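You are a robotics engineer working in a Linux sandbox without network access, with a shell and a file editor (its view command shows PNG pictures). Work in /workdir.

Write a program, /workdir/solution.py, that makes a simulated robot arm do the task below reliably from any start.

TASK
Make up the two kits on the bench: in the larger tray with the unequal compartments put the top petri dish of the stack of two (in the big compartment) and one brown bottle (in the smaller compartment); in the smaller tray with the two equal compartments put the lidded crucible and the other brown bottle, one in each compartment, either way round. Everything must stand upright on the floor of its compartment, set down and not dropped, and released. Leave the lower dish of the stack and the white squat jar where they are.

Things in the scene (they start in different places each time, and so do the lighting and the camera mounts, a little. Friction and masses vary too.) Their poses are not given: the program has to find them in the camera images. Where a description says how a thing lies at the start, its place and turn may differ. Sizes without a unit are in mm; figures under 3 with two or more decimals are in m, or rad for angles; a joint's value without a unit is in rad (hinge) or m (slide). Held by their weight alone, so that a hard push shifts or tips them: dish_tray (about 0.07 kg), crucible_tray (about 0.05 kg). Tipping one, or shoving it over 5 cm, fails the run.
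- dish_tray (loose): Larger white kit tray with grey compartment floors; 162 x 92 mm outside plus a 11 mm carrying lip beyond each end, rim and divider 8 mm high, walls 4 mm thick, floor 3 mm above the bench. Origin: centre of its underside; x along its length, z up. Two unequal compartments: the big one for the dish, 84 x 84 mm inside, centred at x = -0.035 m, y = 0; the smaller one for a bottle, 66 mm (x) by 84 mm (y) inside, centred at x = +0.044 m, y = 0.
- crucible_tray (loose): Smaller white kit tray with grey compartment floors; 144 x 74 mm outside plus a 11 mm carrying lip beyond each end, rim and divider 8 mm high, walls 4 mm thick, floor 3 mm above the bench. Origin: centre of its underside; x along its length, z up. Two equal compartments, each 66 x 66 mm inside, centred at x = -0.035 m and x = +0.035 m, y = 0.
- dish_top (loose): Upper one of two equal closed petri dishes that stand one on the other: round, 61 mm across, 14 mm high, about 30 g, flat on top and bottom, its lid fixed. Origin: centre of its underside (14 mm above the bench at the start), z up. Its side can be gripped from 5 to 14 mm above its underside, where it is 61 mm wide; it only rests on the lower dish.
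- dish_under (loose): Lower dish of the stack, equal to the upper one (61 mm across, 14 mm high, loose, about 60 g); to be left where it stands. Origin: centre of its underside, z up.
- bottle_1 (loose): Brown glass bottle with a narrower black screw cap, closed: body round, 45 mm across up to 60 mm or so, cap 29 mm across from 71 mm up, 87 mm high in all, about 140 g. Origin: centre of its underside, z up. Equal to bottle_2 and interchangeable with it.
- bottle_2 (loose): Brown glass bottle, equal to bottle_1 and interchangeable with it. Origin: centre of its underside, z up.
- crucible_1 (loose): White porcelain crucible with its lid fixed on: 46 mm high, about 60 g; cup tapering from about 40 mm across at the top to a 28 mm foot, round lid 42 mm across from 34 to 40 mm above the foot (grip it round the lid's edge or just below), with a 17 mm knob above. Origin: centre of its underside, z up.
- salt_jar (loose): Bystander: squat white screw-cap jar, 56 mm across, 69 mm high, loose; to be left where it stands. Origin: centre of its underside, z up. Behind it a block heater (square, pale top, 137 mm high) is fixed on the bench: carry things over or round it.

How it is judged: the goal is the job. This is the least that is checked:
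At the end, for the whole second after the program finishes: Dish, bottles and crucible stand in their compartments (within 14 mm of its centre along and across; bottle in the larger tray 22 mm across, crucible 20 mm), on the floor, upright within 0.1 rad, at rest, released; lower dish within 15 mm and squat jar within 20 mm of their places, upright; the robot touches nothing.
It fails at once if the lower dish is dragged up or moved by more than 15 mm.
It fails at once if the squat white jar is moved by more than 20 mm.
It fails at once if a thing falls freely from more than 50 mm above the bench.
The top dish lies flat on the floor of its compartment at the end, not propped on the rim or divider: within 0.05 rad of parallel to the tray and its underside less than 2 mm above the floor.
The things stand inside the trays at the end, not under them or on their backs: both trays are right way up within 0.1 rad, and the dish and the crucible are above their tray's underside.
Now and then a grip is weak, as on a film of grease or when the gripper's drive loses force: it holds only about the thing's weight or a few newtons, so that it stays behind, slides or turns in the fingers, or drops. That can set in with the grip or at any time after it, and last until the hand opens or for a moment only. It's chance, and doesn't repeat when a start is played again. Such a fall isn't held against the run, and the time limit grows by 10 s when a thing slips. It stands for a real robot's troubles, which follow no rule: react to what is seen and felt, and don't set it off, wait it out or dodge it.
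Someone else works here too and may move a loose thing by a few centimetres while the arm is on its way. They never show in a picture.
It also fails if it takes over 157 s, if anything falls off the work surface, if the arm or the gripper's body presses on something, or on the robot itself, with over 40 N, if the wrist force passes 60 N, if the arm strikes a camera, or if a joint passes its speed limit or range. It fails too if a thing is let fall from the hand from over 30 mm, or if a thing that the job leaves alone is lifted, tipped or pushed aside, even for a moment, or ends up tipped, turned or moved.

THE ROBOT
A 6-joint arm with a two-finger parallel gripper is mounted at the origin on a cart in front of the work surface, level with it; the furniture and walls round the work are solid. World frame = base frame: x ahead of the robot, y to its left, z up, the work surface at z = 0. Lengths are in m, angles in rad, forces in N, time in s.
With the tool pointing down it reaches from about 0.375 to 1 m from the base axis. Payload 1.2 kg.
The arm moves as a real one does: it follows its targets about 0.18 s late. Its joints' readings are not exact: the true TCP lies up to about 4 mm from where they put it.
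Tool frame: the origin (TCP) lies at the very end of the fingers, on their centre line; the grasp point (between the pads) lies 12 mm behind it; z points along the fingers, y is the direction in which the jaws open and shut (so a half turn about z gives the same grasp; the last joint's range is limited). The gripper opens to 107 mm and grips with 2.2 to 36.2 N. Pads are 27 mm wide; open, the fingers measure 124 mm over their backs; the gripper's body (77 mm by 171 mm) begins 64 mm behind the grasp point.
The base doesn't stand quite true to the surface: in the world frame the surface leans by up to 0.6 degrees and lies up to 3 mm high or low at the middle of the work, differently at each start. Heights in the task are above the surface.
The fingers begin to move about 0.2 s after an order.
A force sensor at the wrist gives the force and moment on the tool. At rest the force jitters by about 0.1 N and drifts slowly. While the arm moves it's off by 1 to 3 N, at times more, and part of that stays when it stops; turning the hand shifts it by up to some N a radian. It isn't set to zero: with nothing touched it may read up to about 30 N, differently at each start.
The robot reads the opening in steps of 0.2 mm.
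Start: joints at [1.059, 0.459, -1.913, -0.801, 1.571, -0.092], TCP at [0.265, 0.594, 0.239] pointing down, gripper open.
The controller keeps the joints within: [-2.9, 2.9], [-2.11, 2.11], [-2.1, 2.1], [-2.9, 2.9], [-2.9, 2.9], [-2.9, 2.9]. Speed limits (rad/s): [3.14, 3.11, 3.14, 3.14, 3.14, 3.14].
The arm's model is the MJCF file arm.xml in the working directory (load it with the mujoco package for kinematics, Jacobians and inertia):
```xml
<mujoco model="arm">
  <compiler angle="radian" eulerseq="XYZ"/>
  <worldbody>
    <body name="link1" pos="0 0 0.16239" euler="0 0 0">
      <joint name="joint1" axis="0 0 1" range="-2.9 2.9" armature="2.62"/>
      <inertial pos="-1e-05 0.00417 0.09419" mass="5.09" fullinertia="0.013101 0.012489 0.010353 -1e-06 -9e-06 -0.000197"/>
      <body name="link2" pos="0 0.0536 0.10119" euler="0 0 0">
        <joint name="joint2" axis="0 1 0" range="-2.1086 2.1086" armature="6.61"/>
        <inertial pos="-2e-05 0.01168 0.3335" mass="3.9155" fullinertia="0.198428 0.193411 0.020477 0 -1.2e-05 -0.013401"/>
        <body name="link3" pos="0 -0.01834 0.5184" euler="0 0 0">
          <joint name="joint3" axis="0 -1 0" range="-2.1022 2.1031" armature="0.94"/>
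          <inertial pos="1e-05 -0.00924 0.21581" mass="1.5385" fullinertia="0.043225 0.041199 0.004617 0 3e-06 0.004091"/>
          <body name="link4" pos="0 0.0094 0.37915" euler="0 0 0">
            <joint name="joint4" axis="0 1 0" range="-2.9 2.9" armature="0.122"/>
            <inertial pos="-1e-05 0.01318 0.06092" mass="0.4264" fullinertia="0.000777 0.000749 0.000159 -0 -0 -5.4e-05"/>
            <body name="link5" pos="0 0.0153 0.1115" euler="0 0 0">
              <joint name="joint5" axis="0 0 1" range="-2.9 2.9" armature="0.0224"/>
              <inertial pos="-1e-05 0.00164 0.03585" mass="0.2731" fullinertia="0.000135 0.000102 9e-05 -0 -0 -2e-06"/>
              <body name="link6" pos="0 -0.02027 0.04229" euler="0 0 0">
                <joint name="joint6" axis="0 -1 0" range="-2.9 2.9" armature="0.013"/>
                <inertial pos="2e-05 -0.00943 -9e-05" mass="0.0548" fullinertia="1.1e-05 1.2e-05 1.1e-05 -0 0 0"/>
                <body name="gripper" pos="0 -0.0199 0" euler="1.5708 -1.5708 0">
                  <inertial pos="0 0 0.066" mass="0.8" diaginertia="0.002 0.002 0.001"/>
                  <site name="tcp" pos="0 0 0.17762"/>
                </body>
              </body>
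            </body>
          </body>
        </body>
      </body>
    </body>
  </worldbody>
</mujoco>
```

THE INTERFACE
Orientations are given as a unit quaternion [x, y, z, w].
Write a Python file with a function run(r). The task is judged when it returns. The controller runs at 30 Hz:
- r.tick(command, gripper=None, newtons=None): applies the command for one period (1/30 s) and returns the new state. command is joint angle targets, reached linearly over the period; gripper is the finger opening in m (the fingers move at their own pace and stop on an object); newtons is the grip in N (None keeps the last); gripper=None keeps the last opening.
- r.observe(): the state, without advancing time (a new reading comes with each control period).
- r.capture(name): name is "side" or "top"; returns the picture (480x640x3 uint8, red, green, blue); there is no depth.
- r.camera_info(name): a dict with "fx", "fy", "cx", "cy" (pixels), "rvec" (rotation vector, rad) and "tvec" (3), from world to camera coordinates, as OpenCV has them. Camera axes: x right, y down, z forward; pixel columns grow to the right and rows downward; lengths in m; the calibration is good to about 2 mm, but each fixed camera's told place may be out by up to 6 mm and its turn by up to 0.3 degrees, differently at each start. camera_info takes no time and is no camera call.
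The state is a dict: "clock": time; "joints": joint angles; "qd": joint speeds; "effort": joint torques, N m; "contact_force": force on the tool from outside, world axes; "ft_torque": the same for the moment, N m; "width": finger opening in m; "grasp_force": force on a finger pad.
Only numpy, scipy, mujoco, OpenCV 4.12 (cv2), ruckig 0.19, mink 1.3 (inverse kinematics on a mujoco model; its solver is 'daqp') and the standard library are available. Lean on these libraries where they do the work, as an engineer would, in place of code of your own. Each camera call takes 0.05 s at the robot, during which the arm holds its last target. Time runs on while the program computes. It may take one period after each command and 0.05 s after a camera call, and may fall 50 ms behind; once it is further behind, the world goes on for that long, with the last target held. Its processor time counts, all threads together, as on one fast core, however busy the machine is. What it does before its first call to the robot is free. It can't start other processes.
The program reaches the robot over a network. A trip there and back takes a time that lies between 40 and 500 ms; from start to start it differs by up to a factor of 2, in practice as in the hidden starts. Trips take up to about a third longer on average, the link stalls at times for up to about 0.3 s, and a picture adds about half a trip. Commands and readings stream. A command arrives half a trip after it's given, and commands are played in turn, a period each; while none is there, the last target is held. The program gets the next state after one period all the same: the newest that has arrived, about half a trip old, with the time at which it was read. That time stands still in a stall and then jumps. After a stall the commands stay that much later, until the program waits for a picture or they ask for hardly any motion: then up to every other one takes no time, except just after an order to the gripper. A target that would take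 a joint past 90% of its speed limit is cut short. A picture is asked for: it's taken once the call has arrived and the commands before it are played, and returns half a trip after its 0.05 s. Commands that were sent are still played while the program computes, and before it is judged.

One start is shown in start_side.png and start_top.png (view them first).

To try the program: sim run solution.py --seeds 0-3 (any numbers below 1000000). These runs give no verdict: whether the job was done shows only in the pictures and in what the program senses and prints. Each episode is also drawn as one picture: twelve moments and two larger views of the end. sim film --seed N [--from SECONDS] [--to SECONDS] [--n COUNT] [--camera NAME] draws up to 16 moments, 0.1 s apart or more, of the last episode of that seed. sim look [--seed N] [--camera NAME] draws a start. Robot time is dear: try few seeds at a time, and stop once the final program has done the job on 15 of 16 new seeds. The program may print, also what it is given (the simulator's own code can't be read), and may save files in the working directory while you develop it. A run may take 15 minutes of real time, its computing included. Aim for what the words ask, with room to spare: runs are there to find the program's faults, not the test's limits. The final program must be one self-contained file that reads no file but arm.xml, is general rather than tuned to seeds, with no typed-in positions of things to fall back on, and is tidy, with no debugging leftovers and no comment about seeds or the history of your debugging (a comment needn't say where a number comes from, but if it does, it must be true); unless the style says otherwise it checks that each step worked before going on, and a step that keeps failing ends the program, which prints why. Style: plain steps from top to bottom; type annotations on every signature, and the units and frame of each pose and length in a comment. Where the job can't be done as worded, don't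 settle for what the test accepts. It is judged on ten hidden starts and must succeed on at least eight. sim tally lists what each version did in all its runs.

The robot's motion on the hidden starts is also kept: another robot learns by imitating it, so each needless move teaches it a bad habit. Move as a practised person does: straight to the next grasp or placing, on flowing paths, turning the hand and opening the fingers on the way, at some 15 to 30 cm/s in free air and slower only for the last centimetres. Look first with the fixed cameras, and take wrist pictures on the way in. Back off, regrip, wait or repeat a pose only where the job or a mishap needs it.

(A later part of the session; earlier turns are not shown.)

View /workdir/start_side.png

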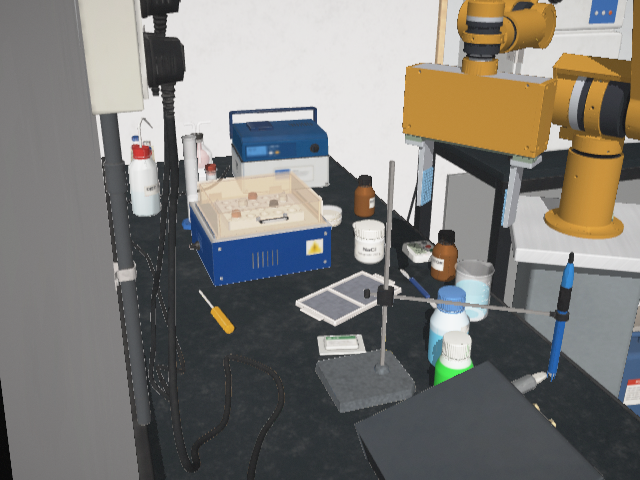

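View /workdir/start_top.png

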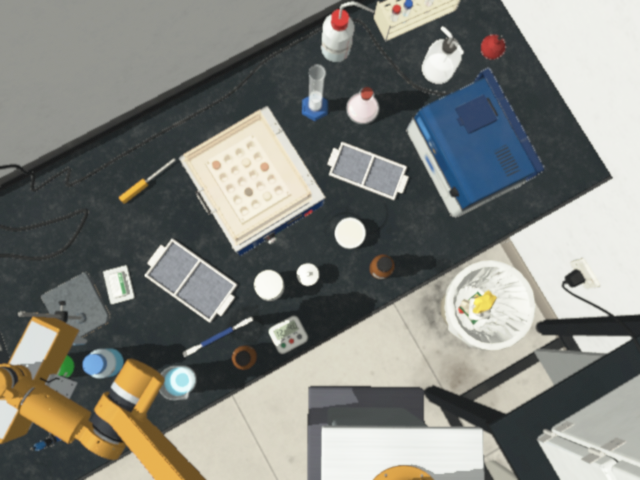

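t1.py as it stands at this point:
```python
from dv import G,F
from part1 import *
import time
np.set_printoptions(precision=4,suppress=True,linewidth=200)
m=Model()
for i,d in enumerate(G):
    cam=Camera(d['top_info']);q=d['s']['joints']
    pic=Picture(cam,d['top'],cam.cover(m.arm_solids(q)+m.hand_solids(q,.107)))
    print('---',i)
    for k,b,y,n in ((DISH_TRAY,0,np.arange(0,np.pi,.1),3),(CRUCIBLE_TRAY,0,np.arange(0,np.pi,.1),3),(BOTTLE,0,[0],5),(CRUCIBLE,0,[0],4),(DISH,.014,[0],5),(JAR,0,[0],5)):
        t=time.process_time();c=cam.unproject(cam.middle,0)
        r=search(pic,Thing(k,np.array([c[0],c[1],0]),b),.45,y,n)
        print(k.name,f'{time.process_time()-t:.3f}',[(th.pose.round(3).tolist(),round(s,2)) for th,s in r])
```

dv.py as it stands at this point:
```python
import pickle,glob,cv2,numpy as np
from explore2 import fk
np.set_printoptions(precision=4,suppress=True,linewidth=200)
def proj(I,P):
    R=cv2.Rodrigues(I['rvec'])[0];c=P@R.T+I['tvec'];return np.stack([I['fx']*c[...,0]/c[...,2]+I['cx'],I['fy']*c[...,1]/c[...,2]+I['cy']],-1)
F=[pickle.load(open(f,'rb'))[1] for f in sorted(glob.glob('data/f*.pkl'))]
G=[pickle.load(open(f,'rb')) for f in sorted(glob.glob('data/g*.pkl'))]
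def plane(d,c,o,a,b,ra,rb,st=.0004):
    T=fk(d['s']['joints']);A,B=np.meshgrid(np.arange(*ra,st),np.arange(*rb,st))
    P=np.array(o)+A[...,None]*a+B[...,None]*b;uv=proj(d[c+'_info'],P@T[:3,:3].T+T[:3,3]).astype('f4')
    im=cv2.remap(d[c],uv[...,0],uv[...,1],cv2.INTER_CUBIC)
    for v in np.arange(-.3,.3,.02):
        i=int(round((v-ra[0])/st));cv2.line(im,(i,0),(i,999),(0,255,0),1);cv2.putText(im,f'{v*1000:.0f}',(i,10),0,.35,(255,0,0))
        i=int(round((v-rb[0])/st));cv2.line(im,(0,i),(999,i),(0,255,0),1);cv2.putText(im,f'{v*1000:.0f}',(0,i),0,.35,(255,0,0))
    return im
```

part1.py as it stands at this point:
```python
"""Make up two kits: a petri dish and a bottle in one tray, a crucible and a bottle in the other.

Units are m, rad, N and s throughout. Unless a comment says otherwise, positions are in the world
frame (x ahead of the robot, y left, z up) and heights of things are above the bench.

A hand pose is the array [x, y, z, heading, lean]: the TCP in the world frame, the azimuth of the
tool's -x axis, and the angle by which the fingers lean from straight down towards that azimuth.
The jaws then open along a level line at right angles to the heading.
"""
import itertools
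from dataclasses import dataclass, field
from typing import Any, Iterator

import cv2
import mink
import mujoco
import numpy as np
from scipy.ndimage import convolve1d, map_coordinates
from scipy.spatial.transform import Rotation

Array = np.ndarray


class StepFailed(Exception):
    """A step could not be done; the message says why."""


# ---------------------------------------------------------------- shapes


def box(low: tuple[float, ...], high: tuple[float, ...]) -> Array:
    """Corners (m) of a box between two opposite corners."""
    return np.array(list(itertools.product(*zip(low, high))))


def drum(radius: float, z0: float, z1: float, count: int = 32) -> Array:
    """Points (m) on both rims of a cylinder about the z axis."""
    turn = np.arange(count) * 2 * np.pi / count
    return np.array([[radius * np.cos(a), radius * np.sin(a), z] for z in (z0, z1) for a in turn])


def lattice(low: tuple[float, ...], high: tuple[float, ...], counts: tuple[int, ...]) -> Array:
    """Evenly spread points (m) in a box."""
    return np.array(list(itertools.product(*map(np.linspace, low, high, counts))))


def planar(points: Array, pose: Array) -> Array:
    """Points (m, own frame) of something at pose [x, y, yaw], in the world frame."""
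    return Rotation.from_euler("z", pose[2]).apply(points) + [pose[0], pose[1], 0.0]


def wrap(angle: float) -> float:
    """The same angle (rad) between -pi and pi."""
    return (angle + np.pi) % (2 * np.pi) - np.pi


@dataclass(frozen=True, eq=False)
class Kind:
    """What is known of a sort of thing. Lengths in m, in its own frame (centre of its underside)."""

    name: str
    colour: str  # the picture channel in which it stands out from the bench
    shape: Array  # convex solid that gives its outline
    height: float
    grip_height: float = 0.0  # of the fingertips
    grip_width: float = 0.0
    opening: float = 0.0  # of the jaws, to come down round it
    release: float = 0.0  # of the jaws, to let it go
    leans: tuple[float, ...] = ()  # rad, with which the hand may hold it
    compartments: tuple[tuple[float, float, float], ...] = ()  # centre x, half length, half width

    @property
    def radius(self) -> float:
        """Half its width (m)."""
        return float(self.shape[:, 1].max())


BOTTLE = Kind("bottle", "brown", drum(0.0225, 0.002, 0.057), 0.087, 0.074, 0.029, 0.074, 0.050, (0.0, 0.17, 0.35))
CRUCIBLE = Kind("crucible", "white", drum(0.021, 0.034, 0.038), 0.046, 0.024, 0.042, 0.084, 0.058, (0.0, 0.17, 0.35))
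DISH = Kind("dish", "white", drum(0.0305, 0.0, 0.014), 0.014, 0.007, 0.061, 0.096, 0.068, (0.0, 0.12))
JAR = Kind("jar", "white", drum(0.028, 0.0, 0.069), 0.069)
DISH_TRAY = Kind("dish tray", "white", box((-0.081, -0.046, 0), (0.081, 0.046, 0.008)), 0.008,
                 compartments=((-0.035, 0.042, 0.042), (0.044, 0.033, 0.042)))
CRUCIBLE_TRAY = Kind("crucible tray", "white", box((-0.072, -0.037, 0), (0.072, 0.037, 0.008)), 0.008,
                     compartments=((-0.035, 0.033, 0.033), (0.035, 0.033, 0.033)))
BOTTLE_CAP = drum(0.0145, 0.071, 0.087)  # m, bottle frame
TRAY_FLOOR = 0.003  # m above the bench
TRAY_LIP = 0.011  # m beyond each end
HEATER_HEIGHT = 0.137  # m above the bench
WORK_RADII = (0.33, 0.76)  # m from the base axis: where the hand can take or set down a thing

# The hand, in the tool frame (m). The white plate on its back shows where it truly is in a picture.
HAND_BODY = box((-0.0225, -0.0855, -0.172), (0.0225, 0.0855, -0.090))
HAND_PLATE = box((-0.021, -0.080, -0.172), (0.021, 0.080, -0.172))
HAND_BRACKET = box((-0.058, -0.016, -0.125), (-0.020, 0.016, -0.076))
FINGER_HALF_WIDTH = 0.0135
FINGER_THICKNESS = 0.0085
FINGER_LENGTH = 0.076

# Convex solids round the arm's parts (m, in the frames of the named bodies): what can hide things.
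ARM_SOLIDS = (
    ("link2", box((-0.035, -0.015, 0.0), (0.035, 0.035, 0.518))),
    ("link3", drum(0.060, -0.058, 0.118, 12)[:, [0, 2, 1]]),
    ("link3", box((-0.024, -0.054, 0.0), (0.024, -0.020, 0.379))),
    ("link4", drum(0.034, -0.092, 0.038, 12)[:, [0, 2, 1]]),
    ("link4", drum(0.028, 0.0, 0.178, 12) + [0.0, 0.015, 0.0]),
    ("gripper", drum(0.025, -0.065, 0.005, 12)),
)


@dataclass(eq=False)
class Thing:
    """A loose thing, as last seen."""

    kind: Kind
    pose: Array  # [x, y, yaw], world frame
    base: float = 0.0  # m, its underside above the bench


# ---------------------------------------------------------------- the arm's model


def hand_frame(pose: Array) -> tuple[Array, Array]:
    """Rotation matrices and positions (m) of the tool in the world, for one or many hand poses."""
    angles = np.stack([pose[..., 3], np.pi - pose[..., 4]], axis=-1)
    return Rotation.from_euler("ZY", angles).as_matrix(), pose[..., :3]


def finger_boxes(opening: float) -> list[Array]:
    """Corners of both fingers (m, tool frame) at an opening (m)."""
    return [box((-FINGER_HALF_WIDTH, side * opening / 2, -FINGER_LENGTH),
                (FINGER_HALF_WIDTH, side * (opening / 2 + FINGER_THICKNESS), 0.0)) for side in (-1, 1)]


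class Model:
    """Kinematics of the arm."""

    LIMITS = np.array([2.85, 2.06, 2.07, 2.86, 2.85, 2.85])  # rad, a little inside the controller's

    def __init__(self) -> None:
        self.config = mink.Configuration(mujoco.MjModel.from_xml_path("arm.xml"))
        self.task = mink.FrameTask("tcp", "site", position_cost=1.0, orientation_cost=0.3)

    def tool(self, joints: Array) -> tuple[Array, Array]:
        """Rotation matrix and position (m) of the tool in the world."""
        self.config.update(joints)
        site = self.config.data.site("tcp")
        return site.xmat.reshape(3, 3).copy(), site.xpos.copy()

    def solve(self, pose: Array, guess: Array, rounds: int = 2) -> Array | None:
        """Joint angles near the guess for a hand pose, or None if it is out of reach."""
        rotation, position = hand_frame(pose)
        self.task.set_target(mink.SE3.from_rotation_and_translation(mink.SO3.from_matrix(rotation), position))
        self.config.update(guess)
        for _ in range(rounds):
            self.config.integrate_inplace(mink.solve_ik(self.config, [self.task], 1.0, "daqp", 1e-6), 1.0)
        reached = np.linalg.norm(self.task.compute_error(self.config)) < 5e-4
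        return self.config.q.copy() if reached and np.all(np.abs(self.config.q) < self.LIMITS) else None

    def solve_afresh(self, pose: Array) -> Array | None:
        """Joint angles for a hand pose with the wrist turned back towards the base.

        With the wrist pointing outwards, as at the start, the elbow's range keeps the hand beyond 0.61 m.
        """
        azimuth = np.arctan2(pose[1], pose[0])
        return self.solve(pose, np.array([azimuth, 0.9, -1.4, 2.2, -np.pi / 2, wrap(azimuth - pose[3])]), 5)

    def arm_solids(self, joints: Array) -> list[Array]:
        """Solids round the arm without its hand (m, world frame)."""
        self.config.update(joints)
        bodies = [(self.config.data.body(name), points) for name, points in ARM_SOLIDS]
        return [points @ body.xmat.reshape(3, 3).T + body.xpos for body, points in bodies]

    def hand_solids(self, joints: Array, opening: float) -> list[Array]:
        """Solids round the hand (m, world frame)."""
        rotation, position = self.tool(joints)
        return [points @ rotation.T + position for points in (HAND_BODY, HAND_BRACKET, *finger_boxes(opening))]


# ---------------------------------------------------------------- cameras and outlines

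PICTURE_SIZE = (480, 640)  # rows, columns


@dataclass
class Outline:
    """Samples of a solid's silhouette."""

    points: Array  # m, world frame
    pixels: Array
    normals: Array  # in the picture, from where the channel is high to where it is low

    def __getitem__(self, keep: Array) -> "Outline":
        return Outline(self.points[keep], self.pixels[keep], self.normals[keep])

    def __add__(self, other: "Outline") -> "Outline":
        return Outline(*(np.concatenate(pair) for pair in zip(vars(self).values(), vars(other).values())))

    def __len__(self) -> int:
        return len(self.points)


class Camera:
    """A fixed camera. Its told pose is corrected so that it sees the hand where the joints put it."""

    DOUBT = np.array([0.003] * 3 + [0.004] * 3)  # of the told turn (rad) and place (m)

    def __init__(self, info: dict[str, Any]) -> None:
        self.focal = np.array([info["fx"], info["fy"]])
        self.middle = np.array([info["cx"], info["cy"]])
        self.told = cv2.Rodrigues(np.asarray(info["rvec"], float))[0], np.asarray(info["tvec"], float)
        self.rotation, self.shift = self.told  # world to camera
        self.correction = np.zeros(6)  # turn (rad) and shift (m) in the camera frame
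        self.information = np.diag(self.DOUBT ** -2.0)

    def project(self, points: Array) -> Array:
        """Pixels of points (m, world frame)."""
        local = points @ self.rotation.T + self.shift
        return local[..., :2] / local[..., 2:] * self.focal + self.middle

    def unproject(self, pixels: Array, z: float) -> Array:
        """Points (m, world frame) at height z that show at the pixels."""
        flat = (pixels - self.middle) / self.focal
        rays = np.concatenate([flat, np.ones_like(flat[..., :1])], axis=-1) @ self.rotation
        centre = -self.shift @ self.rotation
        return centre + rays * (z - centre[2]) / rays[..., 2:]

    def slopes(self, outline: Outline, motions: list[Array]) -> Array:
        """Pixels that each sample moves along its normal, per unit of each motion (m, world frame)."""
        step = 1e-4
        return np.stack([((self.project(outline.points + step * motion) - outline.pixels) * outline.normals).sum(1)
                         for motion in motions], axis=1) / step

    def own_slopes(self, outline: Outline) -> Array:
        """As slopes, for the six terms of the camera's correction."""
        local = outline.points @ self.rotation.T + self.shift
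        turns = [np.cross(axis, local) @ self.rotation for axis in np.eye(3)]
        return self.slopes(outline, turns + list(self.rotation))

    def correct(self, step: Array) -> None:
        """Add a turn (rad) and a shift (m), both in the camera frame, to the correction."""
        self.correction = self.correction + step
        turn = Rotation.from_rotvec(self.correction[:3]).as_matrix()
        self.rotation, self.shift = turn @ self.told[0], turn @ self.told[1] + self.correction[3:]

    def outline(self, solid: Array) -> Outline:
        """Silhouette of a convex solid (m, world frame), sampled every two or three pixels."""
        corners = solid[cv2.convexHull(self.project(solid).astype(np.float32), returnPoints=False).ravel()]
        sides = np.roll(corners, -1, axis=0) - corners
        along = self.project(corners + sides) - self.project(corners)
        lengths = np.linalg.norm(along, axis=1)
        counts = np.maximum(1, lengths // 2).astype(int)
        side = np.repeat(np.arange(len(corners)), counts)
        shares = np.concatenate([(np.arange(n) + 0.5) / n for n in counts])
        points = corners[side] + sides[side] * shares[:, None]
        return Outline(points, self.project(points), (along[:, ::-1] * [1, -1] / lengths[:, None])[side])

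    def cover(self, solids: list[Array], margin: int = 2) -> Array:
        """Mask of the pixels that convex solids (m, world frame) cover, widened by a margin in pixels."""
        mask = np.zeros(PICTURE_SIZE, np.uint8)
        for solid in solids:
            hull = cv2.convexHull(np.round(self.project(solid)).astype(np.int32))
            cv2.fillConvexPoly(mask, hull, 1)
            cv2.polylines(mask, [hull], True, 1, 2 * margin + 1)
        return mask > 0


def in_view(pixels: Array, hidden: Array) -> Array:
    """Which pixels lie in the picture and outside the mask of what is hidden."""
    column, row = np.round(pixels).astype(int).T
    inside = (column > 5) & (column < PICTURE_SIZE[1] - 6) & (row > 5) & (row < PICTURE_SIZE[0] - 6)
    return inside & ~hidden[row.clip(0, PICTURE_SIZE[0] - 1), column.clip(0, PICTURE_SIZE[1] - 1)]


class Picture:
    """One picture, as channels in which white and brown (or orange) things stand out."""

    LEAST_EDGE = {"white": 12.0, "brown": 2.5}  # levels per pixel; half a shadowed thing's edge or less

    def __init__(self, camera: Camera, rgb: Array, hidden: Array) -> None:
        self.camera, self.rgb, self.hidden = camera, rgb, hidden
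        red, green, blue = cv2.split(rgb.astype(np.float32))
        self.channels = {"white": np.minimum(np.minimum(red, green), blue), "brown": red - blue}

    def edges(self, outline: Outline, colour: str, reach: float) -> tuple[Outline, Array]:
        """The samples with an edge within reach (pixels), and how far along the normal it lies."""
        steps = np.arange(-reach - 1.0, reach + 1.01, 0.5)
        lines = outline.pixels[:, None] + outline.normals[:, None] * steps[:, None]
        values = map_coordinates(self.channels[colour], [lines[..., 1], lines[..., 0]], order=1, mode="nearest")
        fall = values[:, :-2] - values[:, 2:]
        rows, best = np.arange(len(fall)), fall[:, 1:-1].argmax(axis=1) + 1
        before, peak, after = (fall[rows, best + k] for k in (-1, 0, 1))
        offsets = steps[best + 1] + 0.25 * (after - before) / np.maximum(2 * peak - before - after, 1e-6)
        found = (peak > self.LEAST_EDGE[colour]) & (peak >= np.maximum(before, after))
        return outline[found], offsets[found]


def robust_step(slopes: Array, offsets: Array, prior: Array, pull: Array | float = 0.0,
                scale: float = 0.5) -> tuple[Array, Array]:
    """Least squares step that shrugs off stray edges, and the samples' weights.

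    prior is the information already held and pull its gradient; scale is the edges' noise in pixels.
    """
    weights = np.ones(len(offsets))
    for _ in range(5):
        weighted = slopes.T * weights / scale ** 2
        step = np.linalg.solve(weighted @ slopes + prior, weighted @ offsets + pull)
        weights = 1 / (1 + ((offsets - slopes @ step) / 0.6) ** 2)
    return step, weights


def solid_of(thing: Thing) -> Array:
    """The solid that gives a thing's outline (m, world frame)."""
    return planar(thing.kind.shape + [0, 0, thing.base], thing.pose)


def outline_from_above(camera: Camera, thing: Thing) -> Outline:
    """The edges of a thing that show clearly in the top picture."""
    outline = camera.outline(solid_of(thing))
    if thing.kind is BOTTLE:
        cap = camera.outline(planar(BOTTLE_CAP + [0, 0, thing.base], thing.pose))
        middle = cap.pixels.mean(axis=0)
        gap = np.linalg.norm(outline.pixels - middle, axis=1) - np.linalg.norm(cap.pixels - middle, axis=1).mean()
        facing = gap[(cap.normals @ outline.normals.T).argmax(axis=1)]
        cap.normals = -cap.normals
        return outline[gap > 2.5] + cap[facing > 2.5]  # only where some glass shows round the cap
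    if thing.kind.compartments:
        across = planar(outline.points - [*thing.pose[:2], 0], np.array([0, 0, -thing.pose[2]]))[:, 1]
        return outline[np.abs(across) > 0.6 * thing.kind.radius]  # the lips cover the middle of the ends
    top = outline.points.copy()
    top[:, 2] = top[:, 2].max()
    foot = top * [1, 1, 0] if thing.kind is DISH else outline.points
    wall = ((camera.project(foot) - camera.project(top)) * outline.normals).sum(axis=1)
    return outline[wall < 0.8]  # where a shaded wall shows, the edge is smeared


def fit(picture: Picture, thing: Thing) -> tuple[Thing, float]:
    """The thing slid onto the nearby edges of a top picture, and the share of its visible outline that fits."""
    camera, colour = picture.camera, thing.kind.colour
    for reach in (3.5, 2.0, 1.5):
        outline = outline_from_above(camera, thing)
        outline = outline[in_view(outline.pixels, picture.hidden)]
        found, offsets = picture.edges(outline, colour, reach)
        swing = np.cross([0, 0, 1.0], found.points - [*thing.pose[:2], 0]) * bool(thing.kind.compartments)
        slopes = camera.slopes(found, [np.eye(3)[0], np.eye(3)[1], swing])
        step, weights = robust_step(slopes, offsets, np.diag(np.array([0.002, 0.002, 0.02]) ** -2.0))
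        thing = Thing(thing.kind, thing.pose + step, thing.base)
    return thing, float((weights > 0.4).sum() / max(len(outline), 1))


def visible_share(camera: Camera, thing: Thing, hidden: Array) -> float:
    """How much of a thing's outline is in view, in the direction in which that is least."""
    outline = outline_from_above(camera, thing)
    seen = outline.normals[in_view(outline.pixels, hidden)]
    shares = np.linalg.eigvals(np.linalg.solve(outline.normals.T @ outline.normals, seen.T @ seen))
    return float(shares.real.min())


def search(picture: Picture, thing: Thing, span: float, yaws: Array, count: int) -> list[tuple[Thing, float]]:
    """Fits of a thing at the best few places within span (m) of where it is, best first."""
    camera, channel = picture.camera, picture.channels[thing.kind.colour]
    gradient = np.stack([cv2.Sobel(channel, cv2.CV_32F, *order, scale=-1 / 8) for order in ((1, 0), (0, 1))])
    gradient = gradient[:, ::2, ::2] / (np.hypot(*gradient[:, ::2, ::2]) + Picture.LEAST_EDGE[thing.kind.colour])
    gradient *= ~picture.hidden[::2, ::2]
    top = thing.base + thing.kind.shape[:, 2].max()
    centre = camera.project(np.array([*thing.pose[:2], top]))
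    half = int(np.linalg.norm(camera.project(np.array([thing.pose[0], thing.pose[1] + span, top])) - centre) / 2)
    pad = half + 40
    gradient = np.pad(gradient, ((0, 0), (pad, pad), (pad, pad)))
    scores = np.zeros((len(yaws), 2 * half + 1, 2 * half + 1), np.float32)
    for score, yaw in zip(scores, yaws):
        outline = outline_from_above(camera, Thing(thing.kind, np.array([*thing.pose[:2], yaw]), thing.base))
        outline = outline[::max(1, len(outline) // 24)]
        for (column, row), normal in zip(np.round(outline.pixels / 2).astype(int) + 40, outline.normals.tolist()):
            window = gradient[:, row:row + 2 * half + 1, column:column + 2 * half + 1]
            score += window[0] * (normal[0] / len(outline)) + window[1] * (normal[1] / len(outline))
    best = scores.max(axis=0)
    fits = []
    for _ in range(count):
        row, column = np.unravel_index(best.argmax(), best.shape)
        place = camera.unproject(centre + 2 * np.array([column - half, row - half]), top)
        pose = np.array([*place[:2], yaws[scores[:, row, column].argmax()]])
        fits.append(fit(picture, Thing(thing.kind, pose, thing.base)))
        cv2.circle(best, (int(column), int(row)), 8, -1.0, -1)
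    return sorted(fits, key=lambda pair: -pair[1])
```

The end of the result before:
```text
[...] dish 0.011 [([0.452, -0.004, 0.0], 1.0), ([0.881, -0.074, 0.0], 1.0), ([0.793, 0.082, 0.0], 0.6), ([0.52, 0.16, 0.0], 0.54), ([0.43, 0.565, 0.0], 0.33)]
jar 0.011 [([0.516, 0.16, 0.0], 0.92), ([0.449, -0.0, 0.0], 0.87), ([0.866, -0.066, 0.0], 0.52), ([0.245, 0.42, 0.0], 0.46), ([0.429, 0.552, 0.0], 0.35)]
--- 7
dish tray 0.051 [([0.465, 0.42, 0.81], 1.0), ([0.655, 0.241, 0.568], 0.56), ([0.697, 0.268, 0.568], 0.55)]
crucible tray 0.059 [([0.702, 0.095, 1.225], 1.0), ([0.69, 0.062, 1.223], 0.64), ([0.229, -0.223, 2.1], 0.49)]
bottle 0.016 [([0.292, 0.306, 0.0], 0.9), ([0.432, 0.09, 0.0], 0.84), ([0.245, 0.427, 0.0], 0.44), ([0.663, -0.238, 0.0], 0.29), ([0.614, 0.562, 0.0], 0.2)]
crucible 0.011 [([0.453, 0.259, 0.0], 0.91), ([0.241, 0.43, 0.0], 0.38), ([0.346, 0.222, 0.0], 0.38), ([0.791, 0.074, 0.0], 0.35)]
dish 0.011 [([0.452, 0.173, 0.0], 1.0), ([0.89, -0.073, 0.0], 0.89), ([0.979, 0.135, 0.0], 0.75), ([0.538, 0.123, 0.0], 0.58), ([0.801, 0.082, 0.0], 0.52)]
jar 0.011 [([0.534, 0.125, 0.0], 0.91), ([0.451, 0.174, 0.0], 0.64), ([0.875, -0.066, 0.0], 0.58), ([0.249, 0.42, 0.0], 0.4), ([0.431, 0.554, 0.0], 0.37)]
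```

```bash
cd /workdir; python - <<'E'
s=open('part1.py').read()
s=s.replace('''    camera, channel = picture.camera, picture.channels[thing.kind.colour]
    gradient = np.stack([cv2.Sobel(channel, cv2.CV_32F, *order, scale=-1 / 8) for order in ((1, 0), (0, 1))])
    gradient = gradient[:, ::2, ::2] / (np.hypot(*gradient[:, ::2, ::2]) + Picture.LEAST_EDGE[thing.kind.colour])
    gradient *= ~picture.hidden[::2, ::2]
''','''    camera, halved = picture.camera, cv2.pyrDown(picture.channels[thing.kind.colour])
    gradient = np.stack([cv2.Sobel(halved, cv2.CV_32F, *order, scale=-1 / 8) for order in ((1, 0), (0, 1))])
    gradient *= ~picture.hidden[::2, ::2] / (np.hypot(*gradient) + 2 * Picture.LEAST_EDGE[thing.kind.colour])
''')
s=s.replace('''    best = scores.max(axis=0)
    fits = []
    for _ in range(count):
        row, column = np.unravel_index(best.argmax(), best.shape)
        place = camera.unproject(centre + 2 * np.array([column - half, row - half]), top)
        pose = np.array([*place[:2], yaws[scores[:, row, column].argmax()]])
''','''    places = camera.unproject(centre + 2 * (np.mgrid[-half:half + 1, -half:half + 1].T), top)[..., :2]
    radii = np.linalg.norm(places, axis=-1)
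    best = np.where((radii > WORK_RADII[0]) & (radii < WORK_RADII[1]), scores.max(axis=0), np.float32(-1))
    fits = []
    for _ in range(count):
        row, column = np.unravel_index(best.argmax(), best.shape)
        pose = np.array([*places[row, column], yaws[scores[:, row, column].argmax()]])
''')
open('part1.py','w').write(s)
E
python t1.py | cut -c1-150 | grep -E "tray|---"
cat > t2.py <<'E'
from dv import G,F
from part1 import *
np.set_printoptions(precision=2,suppress=True,linewidth=200)
m=Model()
for k,P in enumerate(F):
  print('run',k)
  ov=[]
  for i,d in enumerate(P):
    q=d['s']['joints'];R,p=m.tool(q);row=[]
    for c in('top','side'):
        cam=Camera(d[c+'_info'])
        rgb=d[c].astype('f4')
        for reach in (7,3,2):
            hid=cam.cover(m.arm_solids(q)) if c=='top' else np.zeros((480,640),bool)
            pic=Picture(cam,d[c],hid)
            if c=='top': o=cam.outline(HAND_PLATE@R.T+p);col='white'
            else: o=cam.outline(HAND_BODY@R.T+p);o=o[((o.points-p)@R)[:,2]>-.168];col='brown'
            o=o[in_view(o.pixels,hid)]
            f,off=pic.edges(o,col,reach)
            S=cam.own_slopes(f)[:,3:5]
            st,w=robust_step(S,off,np.eye(2)/.01**2,-cam.correction[3:5]/.01**2)
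            cam.correct(np.r_[0,0,0,st,0])
        L=(f.points-p)@R;res=off-S@st
        g=[res[s&(w>.3)].mean() if (s&(w>.3)).sum()>2 else np.nan for s in ((L[:,0]>.0209),(L[:,0]<-.0209),L[:,1]>.0799,L[:,1]<-.0799)] if c=='top' else [res[s&(w>.3)].mean() for s in (L[:,2]>-.0901,L[:,2]<-.091)]
        row+=[c,cam.correction[3:5]*1000,len(o),(w>.4).sum(),np.array(g)]
    print(i,*row)
E
python t2.py 2>/dev/null
```

```text
--- 0
dish tray 0.072 [([0.441, 0.433, 1.313], 1.0), ([0.432, 0.401, 1.31], 0.65), ([0.648, 0.249, 0.569], 0.61)]
crucible tray 0.076 [([0.653, 0.078, 0.938], 1.0), ([0.672, 0.103, 0.938], 0.64), ([0.241, -0.237, 2.097], 0.4)]
--- 1
dish tray 0.052 [([0.438, 0.421, 1.06], 1.0), ([0.653, 0.237, 0.568], 0.61), ([0.575, 0.292, 2.14], 0.58)]
crucible tray 0.059 [([0.649, 0.052, 0.762], 1.0), ([0.673, 0.075, 0.763], 0.67), ([0.624, 0.028, 0.761], 0.65)]
--- 2
dish tray 0.056 [([0.632, 0.051, 0.711], 1.0), ([0.611, 0.033, 0.71], 0.7), ([0.661, 0.076, 0.711], 0.64)]
crucible tray 0.068 [([0.503, 0.477, 0.689], 1.0), ([0.477, 0.455, 0.686], 0.62), ([0.581, 0.349, 0.565], 0.55)]
--- 3
dish tray 0.058 [([0.623, 0.029, 0.657], 0.99), ([0.595, 0.008, 0.655], 0.65), ([0.656, 0.055, 0.659], 0.64)]
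crucible tray 0.068 [([0.507, 0.477, 1.156], 0.97), ([0.579, 0.347, 0.562], 0.51), ([0.42, 0.622, 1.863], 0.31)]
--- 4
dish tray 0.052 [([0.646, 0.056, 0.916], 1.0), ([0.627, 0.031, 0.915], 0.66), ([0.668, 0.085, 0.916], 0.65)]
crucible tray 0.061 [([0.447, 0.409, 0.883], 1.0), ([0.469, 0.436, 0.881], 0.63), ([0.332, -0.241, 2.1], 0.51)]
--- 5
dish tray 0.059 [([0.628, 0.049, 0.703], 1.0), ([0.652, 0.07, 0.704], 0.67), ([0.603, 0.028, 0.704], 0.66)]
crucible tray 0.065 [([0.429, 0.429, 0.766], 1.0), ([0.449, 0.449, 0.765], 0.66), ([0.237, -0.241, 2.091], 0.39)]
--- 6
dish tray 0.053 [([0.464, 0.439, 0.845], 1.0), ([0.487, 0.464, 0.846], 0.65), ([0.44, 0.411, 0.846], 0.63)]
crucible tray 0.063 [([0.648, 0.047, 0.677], 1.0), ([0.621, 0.024, 0.678], 0.65), ([0.676, 0.069, 0.677], 0.63)]
--- 7
dish tray 0.055 [([0.465, 0.42, 0.809], 1.0), ([0.578, 0.296, 2.143], 0.61), ([0.655, 0.241, 0.568], 0.56)]
crucible tray 0.069 [([0.702, 0.095, 1.225], 1.0), ([0.69, 0.062, 1.223], 0.64), ([0.251, -0.246, 2.101], 0.42)]
run 0
0 top [ 2.31 -2.98] 76 71 [-0.51 -0.28  0.08  0.14] side [-1.9  -7.11] 141 134 [ 0.01 -0.25]
1 top [ 4.57 -2.33] 52 47 [-0.04 -0.11 -0.01   nan] side [-1.19 -7.33] 77 33 [ 0.04 -0.3 ]
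2 top [ 5.3  -2.26] 45 40 [-0.09 -0.25 -0.01   nan] side [ 0.27 -8.64] 75 71 [ 0.02 -0.24]
3 top [0. 0.] 0 0 [nan nan nan nan] side [-0.15 -4.36] 89 53 [ 0.47 -0.12]
4 top [6.74 0.15] 65 50 [-0.65 -0.1  -0.03 -0.02] side [ 2.16 -8.69] 59 36 [-0.1  -0.61]
5 top [ 6.63 -2.04] 27 27 [-0.04 -0.03  0.     nan] side [ 1.67 -9.24] 76 71 [-0.02 -0.27]
6 top [ 7.08 -2.  ] 32 27 [-0.29 -0.27   nan -0.01] side [ 0.58 -6.97] 69 31 [-0.2 -0.5]
7 top [ 8.41 -0.91] 32 30 [-0.34 -0.12   nan   nan] side [ 2.13 -9.08] 70 35 [-0.04 -0.57]
8 top [4.65 2.79] 1 1 [nan nan nan nan] side [ 0.82 -4.38] 77 39 [ 0.24 -0.54]
9 top [ 4.71 -2.77] 52 52 [-0.1  -0.17  0.06  0.35] side [-1.33 -7.13] 103 58 [ 0.04 -0.52]
10 top [ 5.16 -2.42] 44 43 [-0.06 -0.1   0.07  0.15] side [-1.08 -7.07] 100 55 [ 0.07 -0.6 ]
11 top [ 6.63 -1.74] 39 37 [-0.45 -0.29 -0.01   nan] side [-1.87 -1.14] 101 47 [ 0.09 -0.6 ]
12 top [ 4.54 -2.9 ] 52 52 [-0.08 -0.12  0.08  0.3 ] side [-1.26 -6.91] 103 56 [-0.01 -0.54]
13 top [ 4.56 -3.19] 55 53 [-0.2  -0.36  0.    0.02] side [-2.52 -6.04] 101 39 [-0.21 -0.34]
run 1
0 top [-3.11 -7.27] 76 71 [-0.13 -0.11  0.21  0.67] side [-8.58  2.32] 141 111 [-0.  -0.5]
1 top [-0.18 -6.26] 52 44 [-0.22 -0.21 -0.04   nan] side [-8.46  4.83] 78 33 [-0.11 -0.35]
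2 top [ 0.42 -6.32] 45 39 [-0.17 -0.38 -0.01   nan] side [-7.4   3.97] 74 58 [-0.   -0.53]
3 top [0. 0.] 0 0 [nan nan nan nan] side [-7.93  5.11] 89 65 [-0.12 -0.23]
4 top [ 1.26 -3.45] 58 44 [-0.66 -0.15 -0.2  -0.18] side [-6.11  4.65] 60 40 [ 0.   -0.63]
5 top [ 1.45 -4.88] 26 24 [-0.57 -0.58 -0.01   nan] side [-7.19  5.66] 76 66 [ 0.04 -0.47]
6 top [ 2.99 -5.46] 32 21 [-0.36 -0.31   nan  0.05] side [-7.28  5.78] 69 37 [-0.2  -0.45]
7 top [ 3.86 -4.69] 30 20 [  nan -0.12   nan   nan] side [-5.95  5.12] 70 42 [-0.03 -0.6 ]
8 top [-0.1  -0.06] 1 1 [nan nan nan nan] side [-7.09  5.74] 78 40 [-0.12 -0.56]
9 top [-0.82 -7.  ] 53 53 [-0.01 -0.02  0.07  0.27] side [-8.28  4.17] 102 41 [-0.   -0.65]
10 top [-0.81 -6.74] 38 38 [0.05 0.04 0.07 0.2 ] side [-8.51  3.82] 100 58 [-0.03 -0.54]
11 top [ 0.91 -6.53] 38 38 [-0.48 -0.27 -0.01   nan] side [-7.13  3.69] 102 51 [-0.04 -0.69]
12 top [-1.   -6.92] 54 54 [-0.03 -0.04  0.06  0.13] side [-8.2   4.16] 102 44 [ 0.02 -0.62]
13 top [-0.84 -7.13] 55 53 [-0.01 -0.01  0.18  0.31] side [-8.87  4.32] 102 43 [-0.19 -0.37]
run 2
0 top [-1.35 -0.58] 65 59 [-0.39 -0.26 -0.02   nan] side [-6.3  -1.49] 137 88 [-0.01 -0.48]
1 top [-0.2  2.3] 52 45 [-0.25 -0.25  0.     nan] side [-5.55  1.85] 76 37 [-0.05 -0.3 ]
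2 top [0.43 2.94] 45 37 [-0.2  -0.32 -0.01   nan] side [-3.64  1.17] 73 53 [-0.03 -0.54]
3 top [0. 0.] 0 0 [nan nan nan nan] side [-4.07  2.1 ] 87 51 [-0.11 -0.46]
4 top [0.18 5.9 ] 80 67 [-0.31 -0.3  -0.21 -0.29] side [-2.56  1.24] 60 37 [-0.05 -0.62]
5 top [0.38 5.4 ] 35 34 [-0.14 -0.4  -0.     nan] side [-3.06  2.62] 75 58 [-0.04 -0.55]
6 top [0.97 6.2 ] 41 34 [-0.36 -0.3    nan  0.18] side [-3.56  3.72] 69 25 [-0.35 -0.44]
7 top [2.76 6.32] 36 33 [-0.53 -0.23 -0.07   nan] side [-1.64  2.73] 68 26 [ 0.05 -0.6 ]
8 top [2.93 1.69] 1 1 [nan nan nan nan] side [-5.14  7.23] 75 37 [ 0.04 -0.38]
9 top [-0.02  0.92] 57 55 [-0.1  -0.17 -0.14 -0.31] side [-5.47  1.12] 100 48 [-0.09 -0.37]
10 top [0.08 1.38] 53 50 [-0.01 -0.1  -0.13 -0.26] side [-5.11  0.61] 99 50 [-0.11 -0.31]
11 top [2.16 2.01] 42 42 [-0.39 -0.24 -0.03   nan] side [-5.55  4.94] 101 44 [ 0.2  -0.15]
12 top [-0.28  0.88] 56 56 [-0.12 -0.18 -0.12 -0.34] side [-5.41  0.94] 100 47 [-0.02 -0.42]
13 top [0.41 0.72] 58 51 [-0.16 -0.31 -0.21 -0.28] side [-6.    1.47] 100 47 [-0.25 -0.18]
```

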